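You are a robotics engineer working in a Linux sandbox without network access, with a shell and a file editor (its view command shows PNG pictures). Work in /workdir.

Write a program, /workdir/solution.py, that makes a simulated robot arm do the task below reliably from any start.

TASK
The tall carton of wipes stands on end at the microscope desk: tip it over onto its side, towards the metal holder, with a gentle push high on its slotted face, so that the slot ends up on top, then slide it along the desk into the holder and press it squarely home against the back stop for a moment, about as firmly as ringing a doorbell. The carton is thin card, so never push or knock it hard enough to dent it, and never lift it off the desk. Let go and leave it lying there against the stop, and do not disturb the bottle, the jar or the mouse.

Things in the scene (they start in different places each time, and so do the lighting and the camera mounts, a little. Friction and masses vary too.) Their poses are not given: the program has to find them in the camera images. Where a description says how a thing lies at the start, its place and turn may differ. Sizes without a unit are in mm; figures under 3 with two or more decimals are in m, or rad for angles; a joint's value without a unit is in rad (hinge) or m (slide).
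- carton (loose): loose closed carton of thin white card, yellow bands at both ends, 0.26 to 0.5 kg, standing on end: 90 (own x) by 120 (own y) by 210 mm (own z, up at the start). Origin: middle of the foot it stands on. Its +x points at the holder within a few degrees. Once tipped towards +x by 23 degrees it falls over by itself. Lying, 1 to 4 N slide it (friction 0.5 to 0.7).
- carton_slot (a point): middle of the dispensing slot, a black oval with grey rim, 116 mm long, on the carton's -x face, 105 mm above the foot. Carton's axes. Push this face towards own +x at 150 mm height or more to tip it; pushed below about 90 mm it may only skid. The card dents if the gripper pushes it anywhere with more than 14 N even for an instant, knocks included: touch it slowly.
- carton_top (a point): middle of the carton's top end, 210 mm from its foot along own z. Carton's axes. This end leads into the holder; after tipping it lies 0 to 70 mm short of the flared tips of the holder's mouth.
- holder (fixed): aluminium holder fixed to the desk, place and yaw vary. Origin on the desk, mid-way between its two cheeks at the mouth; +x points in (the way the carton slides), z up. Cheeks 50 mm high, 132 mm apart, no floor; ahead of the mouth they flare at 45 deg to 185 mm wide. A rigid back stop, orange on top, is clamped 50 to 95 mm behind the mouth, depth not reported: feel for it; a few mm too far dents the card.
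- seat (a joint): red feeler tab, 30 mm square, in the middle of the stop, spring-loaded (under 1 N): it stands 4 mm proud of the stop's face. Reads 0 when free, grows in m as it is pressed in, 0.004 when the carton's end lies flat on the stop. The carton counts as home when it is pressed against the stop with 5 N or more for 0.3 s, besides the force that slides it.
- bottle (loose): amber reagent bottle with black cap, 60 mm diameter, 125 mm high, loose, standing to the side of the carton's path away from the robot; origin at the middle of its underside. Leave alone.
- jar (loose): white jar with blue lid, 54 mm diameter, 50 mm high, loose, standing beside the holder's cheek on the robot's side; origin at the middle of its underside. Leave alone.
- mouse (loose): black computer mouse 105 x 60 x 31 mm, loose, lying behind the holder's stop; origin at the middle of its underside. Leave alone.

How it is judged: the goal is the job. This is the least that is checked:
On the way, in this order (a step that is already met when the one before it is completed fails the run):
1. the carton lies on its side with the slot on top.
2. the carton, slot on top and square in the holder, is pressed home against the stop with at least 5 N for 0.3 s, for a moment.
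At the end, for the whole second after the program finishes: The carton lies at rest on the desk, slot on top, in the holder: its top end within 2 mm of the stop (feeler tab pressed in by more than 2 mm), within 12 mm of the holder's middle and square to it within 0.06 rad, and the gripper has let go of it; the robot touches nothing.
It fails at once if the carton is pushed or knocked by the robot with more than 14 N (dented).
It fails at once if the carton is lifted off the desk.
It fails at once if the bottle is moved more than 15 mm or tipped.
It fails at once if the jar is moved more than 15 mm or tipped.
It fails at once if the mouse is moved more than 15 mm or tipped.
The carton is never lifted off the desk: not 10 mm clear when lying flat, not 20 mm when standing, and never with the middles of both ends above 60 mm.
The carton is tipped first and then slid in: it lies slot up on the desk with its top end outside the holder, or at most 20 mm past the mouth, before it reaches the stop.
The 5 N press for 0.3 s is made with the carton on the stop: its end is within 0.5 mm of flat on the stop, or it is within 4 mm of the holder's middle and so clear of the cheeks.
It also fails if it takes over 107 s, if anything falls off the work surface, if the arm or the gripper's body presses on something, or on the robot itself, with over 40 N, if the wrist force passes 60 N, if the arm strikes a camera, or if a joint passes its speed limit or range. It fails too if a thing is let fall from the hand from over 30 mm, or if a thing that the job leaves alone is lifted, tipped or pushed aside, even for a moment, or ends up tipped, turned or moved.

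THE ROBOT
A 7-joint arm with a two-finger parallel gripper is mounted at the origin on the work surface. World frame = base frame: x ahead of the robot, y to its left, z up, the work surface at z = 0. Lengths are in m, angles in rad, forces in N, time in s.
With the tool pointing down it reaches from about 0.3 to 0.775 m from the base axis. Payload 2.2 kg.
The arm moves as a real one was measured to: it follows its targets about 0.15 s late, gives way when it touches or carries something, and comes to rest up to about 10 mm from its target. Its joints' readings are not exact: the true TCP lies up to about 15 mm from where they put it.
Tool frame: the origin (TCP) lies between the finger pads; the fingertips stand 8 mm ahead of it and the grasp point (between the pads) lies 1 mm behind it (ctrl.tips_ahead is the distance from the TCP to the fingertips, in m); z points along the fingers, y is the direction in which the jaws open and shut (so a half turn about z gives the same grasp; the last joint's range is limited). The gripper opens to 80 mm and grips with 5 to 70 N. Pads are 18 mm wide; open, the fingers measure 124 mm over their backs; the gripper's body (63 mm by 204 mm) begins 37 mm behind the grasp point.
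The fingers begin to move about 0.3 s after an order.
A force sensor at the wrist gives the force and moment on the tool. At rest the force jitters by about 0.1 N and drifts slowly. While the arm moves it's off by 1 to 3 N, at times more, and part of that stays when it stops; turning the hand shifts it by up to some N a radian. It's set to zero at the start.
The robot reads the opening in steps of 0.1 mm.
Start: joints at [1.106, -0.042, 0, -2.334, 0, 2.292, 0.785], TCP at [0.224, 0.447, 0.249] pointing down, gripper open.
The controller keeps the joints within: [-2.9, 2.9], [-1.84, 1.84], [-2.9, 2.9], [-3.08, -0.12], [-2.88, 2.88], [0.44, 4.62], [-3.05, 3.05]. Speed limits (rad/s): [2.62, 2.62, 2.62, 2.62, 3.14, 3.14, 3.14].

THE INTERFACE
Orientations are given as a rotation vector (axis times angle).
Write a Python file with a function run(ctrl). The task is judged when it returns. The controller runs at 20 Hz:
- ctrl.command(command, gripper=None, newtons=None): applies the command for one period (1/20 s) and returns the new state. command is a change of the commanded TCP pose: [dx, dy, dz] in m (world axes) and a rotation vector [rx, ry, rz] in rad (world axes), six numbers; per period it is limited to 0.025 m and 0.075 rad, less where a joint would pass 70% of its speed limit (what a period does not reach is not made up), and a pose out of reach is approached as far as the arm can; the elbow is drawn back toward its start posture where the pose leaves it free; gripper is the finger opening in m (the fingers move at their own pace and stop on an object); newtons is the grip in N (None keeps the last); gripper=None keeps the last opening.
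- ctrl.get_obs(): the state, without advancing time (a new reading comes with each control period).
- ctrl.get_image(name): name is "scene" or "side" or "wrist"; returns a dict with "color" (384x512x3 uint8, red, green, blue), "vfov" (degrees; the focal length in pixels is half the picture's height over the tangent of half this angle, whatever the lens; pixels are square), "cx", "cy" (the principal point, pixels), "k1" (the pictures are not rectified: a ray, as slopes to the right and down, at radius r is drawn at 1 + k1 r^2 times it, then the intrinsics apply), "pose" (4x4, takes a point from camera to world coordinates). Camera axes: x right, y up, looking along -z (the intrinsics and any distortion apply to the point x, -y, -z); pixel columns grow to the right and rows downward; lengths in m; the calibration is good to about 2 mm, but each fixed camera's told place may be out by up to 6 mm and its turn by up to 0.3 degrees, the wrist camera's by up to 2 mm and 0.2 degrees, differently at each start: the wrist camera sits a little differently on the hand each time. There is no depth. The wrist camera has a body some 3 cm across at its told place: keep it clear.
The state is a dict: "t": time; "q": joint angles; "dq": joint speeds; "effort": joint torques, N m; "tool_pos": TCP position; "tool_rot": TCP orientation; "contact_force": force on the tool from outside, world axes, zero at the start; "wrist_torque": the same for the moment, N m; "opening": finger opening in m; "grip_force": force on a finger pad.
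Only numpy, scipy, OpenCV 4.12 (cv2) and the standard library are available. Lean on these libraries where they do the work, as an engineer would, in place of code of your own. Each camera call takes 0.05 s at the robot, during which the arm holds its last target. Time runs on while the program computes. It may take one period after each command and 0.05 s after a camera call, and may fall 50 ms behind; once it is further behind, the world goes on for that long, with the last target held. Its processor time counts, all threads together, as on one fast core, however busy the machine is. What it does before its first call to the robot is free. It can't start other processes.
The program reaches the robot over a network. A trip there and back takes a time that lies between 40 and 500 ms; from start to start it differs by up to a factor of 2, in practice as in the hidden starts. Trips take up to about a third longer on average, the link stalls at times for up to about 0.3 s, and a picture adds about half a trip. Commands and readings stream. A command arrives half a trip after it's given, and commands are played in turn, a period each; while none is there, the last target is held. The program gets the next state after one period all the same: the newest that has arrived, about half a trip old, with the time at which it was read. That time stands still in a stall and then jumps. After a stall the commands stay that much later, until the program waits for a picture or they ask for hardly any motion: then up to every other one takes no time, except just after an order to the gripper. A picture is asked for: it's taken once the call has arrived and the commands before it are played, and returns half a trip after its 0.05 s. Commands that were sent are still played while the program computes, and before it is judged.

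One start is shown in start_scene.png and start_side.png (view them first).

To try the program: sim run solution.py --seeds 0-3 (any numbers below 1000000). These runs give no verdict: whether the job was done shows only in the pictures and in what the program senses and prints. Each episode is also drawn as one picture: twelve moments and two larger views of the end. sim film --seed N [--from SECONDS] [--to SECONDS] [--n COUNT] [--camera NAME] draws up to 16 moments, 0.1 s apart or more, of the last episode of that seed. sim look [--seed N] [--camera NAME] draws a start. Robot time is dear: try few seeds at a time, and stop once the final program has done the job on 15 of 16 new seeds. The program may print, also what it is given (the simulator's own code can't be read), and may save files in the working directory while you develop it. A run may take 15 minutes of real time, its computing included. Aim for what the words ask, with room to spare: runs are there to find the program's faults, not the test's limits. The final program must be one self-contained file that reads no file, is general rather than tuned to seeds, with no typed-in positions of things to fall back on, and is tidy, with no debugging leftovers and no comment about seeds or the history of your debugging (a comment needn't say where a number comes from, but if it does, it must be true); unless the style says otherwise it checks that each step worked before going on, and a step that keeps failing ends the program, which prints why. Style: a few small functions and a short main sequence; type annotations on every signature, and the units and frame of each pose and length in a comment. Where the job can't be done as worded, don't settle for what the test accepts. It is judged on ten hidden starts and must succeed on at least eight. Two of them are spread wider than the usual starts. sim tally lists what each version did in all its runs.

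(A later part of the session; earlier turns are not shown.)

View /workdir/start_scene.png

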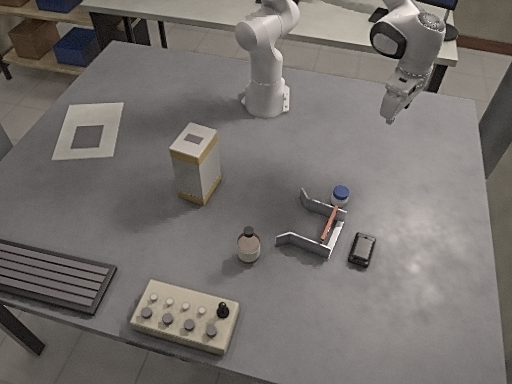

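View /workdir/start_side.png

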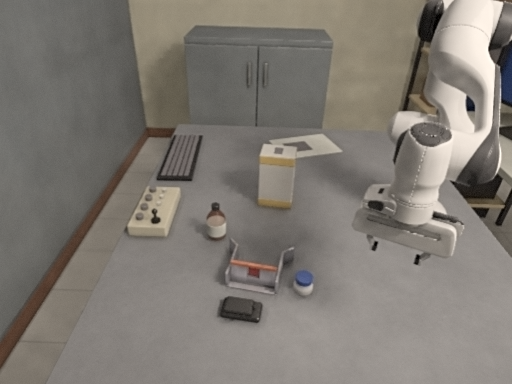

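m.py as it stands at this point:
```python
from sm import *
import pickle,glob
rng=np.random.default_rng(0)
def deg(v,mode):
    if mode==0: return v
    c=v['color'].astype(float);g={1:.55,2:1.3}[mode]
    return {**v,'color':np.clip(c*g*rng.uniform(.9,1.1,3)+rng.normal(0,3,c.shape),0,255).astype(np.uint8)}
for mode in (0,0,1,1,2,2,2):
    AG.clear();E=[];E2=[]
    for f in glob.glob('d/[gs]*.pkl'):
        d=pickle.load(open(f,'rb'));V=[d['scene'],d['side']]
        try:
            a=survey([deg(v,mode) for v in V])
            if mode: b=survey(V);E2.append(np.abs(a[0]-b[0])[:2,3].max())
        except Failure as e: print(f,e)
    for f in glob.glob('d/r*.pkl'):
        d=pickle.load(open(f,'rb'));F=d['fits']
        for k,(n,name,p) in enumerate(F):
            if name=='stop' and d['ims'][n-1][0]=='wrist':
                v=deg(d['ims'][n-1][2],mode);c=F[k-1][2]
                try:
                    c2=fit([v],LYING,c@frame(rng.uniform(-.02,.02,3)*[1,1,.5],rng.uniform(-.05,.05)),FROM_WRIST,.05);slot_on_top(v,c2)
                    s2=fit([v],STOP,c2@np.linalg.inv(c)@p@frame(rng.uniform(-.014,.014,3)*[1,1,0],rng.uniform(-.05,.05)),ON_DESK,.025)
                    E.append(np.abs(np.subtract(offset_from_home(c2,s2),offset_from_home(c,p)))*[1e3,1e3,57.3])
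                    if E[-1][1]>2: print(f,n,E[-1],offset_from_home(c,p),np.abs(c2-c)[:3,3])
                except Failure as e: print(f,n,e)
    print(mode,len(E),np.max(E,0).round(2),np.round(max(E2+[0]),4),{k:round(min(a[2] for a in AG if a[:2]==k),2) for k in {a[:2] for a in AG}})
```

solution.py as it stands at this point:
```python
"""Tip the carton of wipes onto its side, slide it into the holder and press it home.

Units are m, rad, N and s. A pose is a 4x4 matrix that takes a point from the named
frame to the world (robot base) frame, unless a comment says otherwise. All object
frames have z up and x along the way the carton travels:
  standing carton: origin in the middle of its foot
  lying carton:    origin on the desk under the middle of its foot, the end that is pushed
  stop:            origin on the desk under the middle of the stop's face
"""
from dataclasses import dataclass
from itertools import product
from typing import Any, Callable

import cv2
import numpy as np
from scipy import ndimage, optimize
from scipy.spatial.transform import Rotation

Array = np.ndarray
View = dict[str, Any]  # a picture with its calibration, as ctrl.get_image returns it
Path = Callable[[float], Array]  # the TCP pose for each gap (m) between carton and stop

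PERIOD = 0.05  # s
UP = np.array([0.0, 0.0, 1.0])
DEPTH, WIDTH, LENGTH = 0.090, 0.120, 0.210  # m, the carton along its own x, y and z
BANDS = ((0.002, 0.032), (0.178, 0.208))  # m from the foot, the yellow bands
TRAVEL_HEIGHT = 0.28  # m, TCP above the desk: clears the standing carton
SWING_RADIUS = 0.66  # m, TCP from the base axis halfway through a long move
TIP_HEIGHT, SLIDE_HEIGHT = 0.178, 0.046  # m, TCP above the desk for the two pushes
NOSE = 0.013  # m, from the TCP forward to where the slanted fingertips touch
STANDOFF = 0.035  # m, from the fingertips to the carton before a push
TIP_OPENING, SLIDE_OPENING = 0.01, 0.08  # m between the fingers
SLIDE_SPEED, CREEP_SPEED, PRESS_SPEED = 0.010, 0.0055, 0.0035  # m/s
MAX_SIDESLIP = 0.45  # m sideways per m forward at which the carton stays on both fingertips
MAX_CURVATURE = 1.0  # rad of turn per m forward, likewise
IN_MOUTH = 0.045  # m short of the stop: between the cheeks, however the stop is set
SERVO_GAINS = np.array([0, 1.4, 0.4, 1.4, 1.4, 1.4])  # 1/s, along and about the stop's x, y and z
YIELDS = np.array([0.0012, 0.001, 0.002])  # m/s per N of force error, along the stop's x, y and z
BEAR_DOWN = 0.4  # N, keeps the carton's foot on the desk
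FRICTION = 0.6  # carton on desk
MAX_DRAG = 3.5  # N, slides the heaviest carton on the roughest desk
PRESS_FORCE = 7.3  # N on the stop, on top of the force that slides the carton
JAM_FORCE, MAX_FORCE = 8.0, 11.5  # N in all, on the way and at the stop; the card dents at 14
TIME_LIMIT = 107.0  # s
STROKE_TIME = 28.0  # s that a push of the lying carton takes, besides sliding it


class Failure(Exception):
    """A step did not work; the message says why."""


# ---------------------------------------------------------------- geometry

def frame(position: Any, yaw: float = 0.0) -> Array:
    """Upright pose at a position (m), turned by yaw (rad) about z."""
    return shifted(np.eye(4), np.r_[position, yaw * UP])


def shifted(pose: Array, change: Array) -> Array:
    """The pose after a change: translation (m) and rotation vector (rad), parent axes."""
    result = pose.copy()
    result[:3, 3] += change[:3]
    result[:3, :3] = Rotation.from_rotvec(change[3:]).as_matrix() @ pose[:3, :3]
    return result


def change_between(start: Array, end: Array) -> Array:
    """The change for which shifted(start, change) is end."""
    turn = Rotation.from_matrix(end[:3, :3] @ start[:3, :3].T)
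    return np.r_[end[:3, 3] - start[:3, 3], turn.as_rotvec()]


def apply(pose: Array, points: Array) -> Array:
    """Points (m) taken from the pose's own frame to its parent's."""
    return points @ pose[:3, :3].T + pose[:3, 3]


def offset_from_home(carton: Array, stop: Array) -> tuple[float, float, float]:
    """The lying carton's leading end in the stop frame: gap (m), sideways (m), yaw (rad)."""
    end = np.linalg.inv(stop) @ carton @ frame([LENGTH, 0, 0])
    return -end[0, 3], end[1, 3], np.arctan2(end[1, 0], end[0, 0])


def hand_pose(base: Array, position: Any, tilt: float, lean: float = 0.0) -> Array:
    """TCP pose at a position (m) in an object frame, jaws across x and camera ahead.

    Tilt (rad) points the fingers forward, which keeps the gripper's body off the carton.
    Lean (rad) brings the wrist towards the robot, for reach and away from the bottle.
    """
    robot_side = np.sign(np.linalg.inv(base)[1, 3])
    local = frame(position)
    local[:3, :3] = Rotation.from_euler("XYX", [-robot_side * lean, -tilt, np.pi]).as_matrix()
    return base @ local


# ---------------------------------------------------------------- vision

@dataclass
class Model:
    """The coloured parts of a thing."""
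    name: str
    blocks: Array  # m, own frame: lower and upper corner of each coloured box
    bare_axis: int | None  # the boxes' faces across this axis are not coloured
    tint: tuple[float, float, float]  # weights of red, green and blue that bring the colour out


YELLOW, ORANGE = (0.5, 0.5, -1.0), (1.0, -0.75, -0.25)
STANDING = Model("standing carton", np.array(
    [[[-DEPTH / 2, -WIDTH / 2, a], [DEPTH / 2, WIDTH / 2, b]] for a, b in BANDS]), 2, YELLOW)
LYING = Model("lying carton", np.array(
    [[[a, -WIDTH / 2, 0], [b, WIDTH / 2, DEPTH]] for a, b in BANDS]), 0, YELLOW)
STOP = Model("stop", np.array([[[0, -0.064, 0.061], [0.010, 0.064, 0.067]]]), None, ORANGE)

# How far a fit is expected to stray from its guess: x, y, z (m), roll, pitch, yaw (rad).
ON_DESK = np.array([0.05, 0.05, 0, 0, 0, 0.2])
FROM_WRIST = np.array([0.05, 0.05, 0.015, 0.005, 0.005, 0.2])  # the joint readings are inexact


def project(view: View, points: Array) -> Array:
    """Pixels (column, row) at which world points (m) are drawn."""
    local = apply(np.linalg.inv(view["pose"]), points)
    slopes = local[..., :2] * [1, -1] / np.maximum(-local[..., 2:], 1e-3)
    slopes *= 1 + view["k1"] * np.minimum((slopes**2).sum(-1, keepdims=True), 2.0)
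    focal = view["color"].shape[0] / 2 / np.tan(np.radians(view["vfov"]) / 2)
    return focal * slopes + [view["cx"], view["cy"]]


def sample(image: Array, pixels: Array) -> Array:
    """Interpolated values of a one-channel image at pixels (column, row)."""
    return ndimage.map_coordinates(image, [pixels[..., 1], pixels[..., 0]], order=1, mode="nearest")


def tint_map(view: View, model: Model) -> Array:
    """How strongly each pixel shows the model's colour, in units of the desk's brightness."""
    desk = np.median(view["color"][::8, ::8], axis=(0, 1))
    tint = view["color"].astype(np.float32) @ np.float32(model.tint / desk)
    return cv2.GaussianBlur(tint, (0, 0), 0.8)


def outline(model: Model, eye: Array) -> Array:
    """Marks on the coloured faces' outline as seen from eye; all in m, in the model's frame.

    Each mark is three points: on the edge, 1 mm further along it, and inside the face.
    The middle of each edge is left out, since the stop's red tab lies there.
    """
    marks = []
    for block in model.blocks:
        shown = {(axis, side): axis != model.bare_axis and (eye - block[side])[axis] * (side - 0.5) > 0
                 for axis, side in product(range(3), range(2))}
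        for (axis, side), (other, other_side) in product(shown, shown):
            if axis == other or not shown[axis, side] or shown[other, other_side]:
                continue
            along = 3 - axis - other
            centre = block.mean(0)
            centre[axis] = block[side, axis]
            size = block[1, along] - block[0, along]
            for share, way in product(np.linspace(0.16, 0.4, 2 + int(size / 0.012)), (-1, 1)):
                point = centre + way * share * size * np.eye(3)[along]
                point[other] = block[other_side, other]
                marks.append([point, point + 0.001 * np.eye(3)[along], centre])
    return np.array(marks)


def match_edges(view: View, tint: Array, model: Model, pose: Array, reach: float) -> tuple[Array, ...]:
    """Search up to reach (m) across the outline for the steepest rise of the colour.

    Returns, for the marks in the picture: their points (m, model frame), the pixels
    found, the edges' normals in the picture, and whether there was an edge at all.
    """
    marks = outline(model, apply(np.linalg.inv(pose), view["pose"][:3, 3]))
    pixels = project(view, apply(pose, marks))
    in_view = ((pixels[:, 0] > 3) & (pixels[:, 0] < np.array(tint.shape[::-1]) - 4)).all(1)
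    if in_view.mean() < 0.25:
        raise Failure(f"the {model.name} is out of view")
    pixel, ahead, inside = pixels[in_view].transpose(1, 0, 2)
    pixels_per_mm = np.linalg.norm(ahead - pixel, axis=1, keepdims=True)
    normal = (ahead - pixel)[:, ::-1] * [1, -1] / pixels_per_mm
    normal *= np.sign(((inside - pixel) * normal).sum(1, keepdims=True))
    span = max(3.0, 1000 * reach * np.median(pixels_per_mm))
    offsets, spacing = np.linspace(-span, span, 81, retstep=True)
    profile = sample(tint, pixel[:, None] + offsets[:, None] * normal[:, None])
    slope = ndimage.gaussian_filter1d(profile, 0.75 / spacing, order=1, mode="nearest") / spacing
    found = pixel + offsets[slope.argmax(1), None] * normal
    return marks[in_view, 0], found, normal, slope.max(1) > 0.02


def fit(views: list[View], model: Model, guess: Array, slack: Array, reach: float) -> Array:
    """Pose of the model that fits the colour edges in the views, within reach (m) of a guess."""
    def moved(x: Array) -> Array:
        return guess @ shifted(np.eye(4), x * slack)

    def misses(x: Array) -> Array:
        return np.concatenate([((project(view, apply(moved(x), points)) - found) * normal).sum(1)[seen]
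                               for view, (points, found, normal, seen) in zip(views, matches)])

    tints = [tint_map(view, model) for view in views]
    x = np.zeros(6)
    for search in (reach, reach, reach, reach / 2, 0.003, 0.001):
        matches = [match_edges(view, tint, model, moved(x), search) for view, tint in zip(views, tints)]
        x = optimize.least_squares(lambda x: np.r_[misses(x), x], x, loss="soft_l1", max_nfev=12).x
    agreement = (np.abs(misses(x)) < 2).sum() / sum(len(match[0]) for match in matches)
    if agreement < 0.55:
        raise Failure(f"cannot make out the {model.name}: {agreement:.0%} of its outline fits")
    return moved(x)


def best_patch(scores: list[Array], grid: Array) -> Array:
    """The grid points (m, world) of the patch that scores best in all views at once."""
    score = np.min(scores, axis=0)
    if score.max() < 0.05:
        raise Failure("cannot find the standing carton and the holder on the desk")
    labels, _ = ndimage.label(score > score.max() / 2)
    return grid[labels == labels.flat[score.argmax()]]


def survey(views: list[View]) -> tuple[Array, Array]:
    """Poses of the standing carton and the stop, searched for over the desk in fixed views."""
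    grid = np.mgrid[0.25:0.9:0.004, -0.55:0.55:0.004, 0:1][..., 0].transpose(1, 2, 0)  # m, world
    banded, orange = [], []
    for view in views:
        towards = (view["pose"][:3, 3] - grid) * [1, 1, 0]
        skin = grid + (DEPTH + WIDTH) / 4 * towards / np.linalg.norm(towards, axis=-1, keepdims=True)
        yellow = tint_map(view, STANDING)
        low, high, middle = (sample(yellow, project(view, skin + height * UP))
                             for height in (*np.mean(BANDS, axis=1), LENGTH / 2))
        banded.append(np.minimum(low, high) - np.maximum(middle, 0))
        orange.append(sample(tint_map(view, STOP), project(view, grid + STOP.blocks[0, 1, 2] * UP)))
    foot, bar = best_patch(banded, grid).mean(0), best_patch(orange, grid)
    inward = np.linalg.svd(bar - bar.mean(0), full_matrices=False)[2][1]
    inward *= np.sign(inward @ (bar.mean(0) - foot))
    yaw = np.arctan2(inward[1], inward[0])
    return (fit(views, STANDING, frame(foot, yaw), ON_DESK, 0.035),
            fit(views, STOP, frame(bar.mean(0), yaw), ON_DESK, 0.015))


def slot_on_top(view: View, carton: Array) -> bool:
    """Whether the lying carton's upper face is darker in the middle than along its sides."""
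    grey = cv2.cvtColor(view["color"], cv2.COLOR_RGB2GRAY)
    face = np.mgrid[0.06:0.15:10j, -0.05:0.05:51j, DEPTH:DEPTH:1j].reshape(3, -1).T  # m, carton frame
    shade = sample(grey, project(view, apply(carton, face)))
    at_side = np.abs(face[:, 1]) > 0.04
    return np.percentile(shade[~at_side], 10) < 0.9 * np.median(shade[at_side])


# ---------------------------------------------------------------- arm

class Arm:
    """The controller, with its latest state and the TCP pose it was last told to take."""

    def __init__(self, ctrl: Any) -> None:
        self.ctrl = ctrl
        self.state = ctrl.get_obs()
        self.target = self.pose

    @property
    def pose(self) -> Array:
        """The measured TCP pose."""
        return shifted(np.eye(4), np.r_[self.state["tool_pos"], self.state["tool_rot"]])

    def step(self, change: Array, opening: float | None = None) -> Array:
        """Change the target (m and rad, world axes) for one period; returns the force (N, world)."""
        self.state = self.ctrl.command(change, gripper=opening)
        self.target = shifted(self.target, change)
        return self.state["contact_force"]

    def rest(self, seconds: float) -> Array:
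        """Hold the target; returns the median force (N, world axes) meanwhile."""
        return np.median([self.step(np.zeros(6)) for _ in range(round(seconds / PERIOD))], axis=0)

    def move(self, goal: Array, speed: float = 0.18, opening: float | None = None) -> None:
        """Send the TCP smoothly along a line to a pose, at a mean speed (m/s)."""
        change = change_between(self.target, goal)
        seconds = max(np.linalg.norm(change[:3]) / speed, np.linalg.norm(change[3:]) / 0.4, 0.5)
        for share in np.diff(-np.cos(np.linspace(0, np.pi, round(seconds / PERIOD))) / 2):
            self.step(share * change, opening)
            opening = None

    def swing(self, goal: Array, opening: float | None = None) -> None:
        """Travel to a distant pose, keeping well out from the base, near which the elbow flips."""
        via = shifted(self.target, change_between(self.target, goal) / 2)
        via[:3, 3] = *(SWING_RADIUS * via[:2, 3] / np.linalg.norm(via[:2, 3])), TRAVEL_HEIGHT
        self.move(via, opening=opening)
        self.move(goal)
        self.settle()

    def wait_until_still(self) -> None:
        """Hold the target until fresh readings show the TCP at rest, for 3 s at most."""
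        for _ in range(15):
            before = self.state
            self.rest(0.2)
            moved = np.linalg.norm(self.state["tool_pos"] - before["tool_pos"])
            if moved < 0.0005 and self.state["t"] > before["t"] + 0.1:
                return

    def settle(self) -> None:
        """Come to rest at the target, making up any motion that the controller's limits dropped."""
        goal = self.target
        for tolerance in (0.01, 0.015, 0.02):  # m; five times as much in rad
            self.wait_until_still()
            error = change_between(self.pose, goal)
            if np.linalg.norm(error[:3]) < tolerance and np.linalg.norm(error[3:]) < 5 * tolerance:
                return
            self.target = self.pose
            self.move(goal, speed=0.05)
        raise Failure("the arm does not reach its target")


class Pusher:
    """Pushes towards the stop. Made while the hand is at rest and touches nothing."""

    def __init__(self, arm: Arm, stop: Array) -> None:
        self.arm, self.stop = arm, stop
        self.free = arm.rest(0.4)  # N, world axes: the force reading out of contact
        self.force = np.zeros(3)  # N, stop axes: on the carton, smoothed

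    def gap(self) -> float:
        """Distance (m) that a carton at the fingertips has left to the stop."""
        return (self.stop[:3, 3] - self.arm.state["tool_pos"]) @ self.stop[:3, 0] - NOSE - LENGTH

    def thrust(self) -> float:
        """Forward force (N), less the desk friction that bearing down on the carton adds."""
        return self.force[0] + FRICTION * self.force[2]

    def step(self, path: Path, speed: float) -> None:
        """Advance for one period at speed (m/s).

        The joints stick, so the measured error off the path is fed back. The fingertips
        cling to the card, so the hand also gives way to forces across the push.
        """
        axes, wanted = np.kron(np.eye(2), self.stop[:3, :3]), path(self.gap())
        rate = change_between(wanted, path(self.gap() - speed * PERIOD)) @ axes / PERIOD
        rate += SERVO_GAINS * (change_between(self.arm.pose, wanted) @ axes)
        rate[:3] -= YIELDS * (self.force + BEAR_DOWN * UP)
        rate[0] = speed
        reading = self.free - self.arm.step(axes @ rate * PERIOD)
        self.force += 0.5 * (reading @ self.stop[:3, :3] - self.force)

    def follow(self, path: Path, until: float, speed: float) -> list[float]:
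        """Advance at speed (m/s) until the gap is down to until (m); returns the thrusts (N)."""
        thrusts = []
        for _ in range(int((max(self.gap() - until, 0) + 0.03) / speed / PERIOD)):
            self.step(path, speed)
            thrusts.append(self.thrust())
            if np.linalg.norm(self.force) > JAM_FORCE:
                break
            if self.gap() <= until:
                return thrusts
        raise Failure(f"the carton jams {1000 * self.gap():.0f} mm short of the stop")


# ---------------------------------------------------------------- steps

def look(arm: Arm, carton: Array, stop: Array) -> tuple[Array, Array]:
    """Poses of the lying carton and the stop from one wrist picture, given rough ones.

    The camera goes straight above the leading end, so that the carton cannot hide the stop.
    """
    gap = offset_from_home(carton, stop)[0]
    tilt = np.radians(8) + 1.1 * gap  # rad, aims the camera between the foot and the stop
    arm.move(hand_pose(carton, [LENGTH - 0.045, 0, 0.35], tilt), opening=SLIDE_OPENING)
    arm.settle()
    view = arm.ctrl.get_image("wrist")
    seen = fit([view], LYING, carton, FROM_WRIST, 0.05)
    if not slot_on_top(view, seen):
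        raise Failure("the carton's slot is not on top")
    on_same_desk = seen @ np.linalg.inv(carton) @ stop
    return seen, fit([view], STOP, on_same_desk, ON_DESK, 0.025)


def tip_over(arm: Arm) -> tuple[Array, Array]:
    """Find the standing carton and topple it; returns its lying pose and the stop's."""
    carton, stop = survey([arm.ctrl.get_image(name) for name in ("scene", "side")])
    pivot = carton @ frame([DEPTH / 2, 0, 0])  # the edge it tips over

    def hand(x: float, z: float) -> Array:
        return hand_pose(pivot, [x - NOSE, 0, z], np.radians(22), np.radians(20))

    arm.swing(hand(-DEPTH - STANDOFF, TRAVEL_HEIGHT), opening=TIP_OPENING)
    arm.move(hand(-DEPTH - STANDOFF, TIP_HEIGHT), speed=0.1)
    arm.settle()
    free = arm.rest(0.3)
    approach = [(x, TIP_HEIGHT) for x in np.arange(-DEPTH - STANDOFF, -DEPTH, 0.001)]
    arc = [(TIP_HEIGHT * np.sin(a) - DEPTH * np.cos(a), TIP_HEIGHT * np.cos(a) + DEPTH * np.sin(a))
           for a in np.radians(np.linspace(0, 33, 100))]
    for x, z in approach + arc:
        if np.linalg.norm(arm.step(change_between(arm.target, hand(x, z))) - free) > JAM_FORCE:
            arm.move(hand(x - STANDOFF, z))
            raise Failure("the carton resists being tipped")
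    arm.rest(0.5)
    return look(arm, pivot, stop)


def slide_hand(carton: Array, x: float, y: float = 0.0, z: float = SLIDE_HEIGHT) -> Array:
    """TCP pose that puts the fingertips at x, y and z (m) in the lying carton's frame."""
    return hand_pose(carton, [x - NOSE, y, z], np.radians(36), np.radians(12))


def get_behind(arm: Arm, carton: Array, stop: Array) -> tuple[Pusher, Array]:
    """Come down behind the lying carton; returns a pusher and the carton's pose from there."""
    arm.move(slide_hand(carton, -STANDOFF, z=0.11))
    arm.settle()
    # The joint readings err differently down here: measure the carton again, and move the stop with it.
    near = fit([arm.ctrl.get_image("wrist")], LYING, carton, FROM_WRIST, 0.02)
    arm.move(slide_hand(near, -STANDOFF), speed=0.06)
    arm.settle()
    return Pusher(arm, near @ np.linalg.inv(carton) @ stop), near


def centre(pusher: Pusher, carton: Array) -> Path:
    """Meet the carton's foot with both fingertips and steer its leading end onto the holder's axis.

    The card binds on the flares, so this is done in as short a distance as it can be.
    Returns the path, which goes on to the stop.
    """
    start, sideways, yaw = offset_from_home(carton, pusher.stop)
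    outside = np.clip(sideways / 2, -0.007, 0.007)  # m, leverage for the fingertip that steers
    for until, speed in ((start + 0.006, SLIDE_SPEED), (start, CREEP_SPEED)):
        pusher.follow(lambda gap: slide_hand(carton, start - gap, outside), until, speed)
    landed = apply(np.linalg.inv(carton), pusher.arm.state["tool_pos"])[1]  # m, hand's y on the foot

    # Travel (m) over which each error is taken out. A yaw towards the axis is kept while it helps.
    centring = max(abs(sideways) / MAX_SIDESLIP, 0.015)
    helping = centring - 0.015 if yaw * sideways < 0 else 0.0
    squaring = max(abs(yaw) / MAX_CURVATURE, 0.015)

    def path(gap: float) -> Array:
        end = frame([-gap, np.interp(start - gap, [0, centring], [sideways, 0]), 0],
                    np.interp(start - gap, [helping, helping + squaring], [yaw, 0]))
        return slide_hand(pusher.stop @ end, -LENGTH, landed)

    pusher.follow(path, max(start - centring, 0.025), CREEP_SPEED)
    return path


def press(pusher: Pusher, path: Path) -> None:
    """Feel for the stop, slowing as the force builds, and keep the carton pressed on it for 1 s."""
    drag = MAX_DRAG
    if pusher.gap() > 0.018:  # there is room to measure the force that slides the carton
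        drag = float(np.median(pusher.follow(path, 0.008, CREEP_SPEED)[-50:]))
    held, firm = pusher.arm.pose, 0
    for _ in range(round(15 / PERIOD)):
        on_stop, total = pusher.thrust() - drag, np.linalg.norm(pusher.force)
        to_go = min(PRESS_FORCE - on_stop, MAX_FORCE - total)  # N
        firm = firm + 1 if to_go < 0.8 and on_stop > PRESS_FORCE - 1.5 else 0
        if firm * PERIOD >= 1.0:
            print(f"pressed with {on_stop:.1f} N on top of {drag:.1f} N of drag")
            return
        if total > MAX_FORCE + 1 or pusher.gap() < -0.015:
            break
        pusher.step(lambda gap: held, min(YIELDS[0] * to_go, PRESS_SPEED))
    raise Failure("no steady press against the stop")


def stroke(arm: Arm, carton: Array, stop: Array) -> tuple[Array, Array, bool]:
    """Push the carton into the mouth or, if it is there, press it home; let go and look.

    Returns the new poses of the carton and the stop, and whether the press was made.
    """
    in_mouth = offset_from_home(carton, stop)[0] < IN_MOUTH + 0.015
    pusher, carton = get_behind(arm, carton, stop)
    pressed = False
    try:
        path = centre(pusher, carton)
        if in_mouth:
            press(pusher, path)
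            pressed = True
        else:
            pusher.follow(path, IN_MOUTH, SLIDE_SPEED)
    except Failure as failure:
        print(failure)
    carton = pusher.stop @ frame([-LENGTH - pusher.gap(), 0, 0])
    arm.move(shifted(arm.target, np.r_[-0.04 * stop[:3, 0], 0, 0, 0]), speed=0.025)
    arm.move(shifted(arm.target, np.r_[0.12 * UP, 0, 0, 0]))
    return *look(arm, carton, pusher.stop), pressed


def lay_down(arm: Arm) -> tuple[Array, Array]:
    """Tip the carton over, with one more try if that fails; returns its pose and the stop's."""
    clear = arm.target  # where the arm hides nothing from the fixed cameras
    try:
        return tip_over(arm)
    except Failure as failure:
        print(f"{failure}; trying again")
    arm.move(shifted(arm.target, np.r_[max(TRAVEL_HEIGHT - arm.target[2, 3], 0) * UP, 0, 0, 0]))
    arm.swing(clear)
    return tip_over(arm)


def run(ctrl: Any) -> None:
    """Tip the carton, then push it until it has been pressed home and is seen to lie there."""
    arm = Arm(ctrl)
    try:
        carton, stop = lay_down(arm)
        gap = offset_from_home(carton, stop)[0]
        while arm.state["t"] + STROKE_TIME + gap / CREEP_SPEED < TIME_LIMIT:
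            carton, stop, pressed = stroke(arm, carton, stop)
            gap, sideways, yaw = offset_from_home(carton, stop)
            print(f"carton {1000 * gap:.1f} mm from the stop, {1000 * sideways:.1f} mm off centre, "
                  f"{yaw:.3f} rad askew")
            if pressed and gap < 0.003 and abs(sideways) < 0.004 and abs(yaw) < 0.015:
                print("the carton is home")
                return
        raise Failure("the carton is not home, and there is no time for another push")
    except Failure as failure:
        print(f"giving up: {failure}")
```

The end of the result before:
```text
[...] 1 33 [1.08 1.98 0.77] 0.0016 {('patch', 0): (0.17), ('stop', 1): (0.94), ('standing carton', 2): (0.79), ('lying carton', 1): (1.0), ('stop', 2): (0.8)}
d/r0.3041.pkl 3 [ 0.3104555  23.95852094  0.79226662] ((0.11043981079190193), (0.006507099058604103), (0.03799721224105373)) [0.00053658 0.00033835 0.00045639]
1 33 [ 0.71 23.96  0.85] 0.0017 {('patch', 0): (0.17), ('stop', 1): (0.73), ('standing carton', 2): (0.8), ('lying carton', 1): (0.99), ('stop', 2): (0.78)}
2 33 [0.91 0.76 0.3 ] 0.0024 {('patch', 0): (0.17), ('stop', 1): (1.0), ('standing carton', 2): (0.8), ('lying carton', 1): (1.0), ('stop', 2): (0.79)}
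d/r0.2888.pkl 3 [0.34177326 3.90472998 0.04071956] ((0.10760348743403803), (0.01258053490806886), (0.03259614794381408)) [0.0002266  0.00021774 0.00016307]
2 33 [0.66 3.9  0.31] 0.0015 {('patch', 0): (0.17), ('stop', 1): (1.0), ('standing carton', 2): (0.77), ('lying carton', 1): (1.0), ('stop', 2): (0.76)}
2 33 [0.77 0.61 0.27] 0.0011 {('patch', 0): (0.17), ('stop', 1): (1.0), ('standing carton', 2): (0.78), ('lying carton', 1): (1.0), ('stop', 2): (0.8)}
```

```bash
cd /workdir; python3 - <<'E'
s=open('/workdir/solution.py').read()
s=s.replace("    return marks[in_view, 0], found, normal, slope.max(1) > 0.02\n","    strength = slope.max(1)\n    return marks[in_view, 0], found, normal, strength > max(0.02, 0.4 * np.median(strength))\n")
s=s.replace("whether there was an edge at all","whether there was a clear edge").replace("(reach, reach, reach, reach / 2","(reach, reach, reach / 2")
open('/workdir/solution.py','w').write(s)
E
sed 's/^    if agreement < 0.55:/    AG.append((model.name,len(views),agreement))\n&/; s/^    if score.max() < 0.05:/    AG.append(("patch",0,score.max()))\n&/' solution.py > sm.py; echo 'AG=[]' >> sm.py
sed -i 's/for mode in (0,0,1,1,2,2,2)/for mode in (0,0,1,1,1,1,2,2,2,2)/' m.py; OMP_NUM_THREADS=1 python3 m.py | sed 's/np.float[0-9]*//g'
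```

```text
0 33 [0.47 0.21 0.09] 0 {('stop', 2): (0.8), ('lying carton', 1): (1.0), ('standing carton', 2): (0.8), ('patch', 0): (0.17), ('stop', 1): (1.0)}
0 33 [0.45 0.22 0.09] 0 {('stop', 2): (0.8), ('lying carton', 1): (1.0), ('standing carton', 2): (0.8), ('patch', 0): (0.17), ('stop', 1): (1.0)}
d/r0.2663.pkl 3 [0.10682892 2.14709136 0.46070745] ((0.13369849966050296), (0.005369707343084434), (0.0010765955466865776)) [3.17621631e-04 1.92647509e-04 1.99610811e-05]
1 33 [1.11 2.15 0.72] 0.0017 {('stop', 2): (0.8), ('lying carton', 1): (0.98), ('standing carton', 2): (0.79), ('patch', 0): (0.17), ('stop', 1): (0.94)}
1 33 [0.69 1.65 0.82] 0.0017 {('stop', 2): (0.78), ('lying carton', 1): (0.99), ('standing carton', 2): (0.78), ('patch', 0): (0.17), ('stop', 1): (0.95)}
1 33 [1.36 1.48 0.55] 0.0021 {('stop', 2): (0.77), ('lying carton', 1): (0.99), ('standing carton', 2): (0.79), ('patch', 0): (0.17), ('stop', 1): (0.97)}
1 33 [0.87 1.14 0.71] 0.0013 {('stop', 2): (0.79), ('lying carton', 1): (0.99), ('standing carton', 2): (0.8), ('patch', 0): (0.17), ('stop', 1): (0.98)}
2 33 [0.8  0.65 0.25] 0.0011 {('stop', 2): (0.8), ('lying carton', 1): (1.0), ('standing carton', 2): (0.77), ('patch', 0): (0.17), ('stop', 1): (1.0)}
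2 33 [0.7  0.66 0.29] 0.0014 {('stop', 2): (0.8), ('lying carton', 1): (1.0), ('standing carton', 2): (0.8), ('patch', 0): (0.17), ('stop', 1): (1.0)}
2 33 [0.57 0.96 0.28] 0.0021 {('stop', 2): (0.8), ('lying carton', 1): (1.0), ('standing carton', 2): (0.8), ('patch', 0): (0.16), ('stop', 1): (1.0)}
2 33 [0.63 0.92 0.42] 0.0007 {('stop', 2): (0.8), ('lying carton', 1): (1.0), ('standing carton', 2): (0.78), ('patch', 0): (0.17), ('stop', 1): (0.92)}
```

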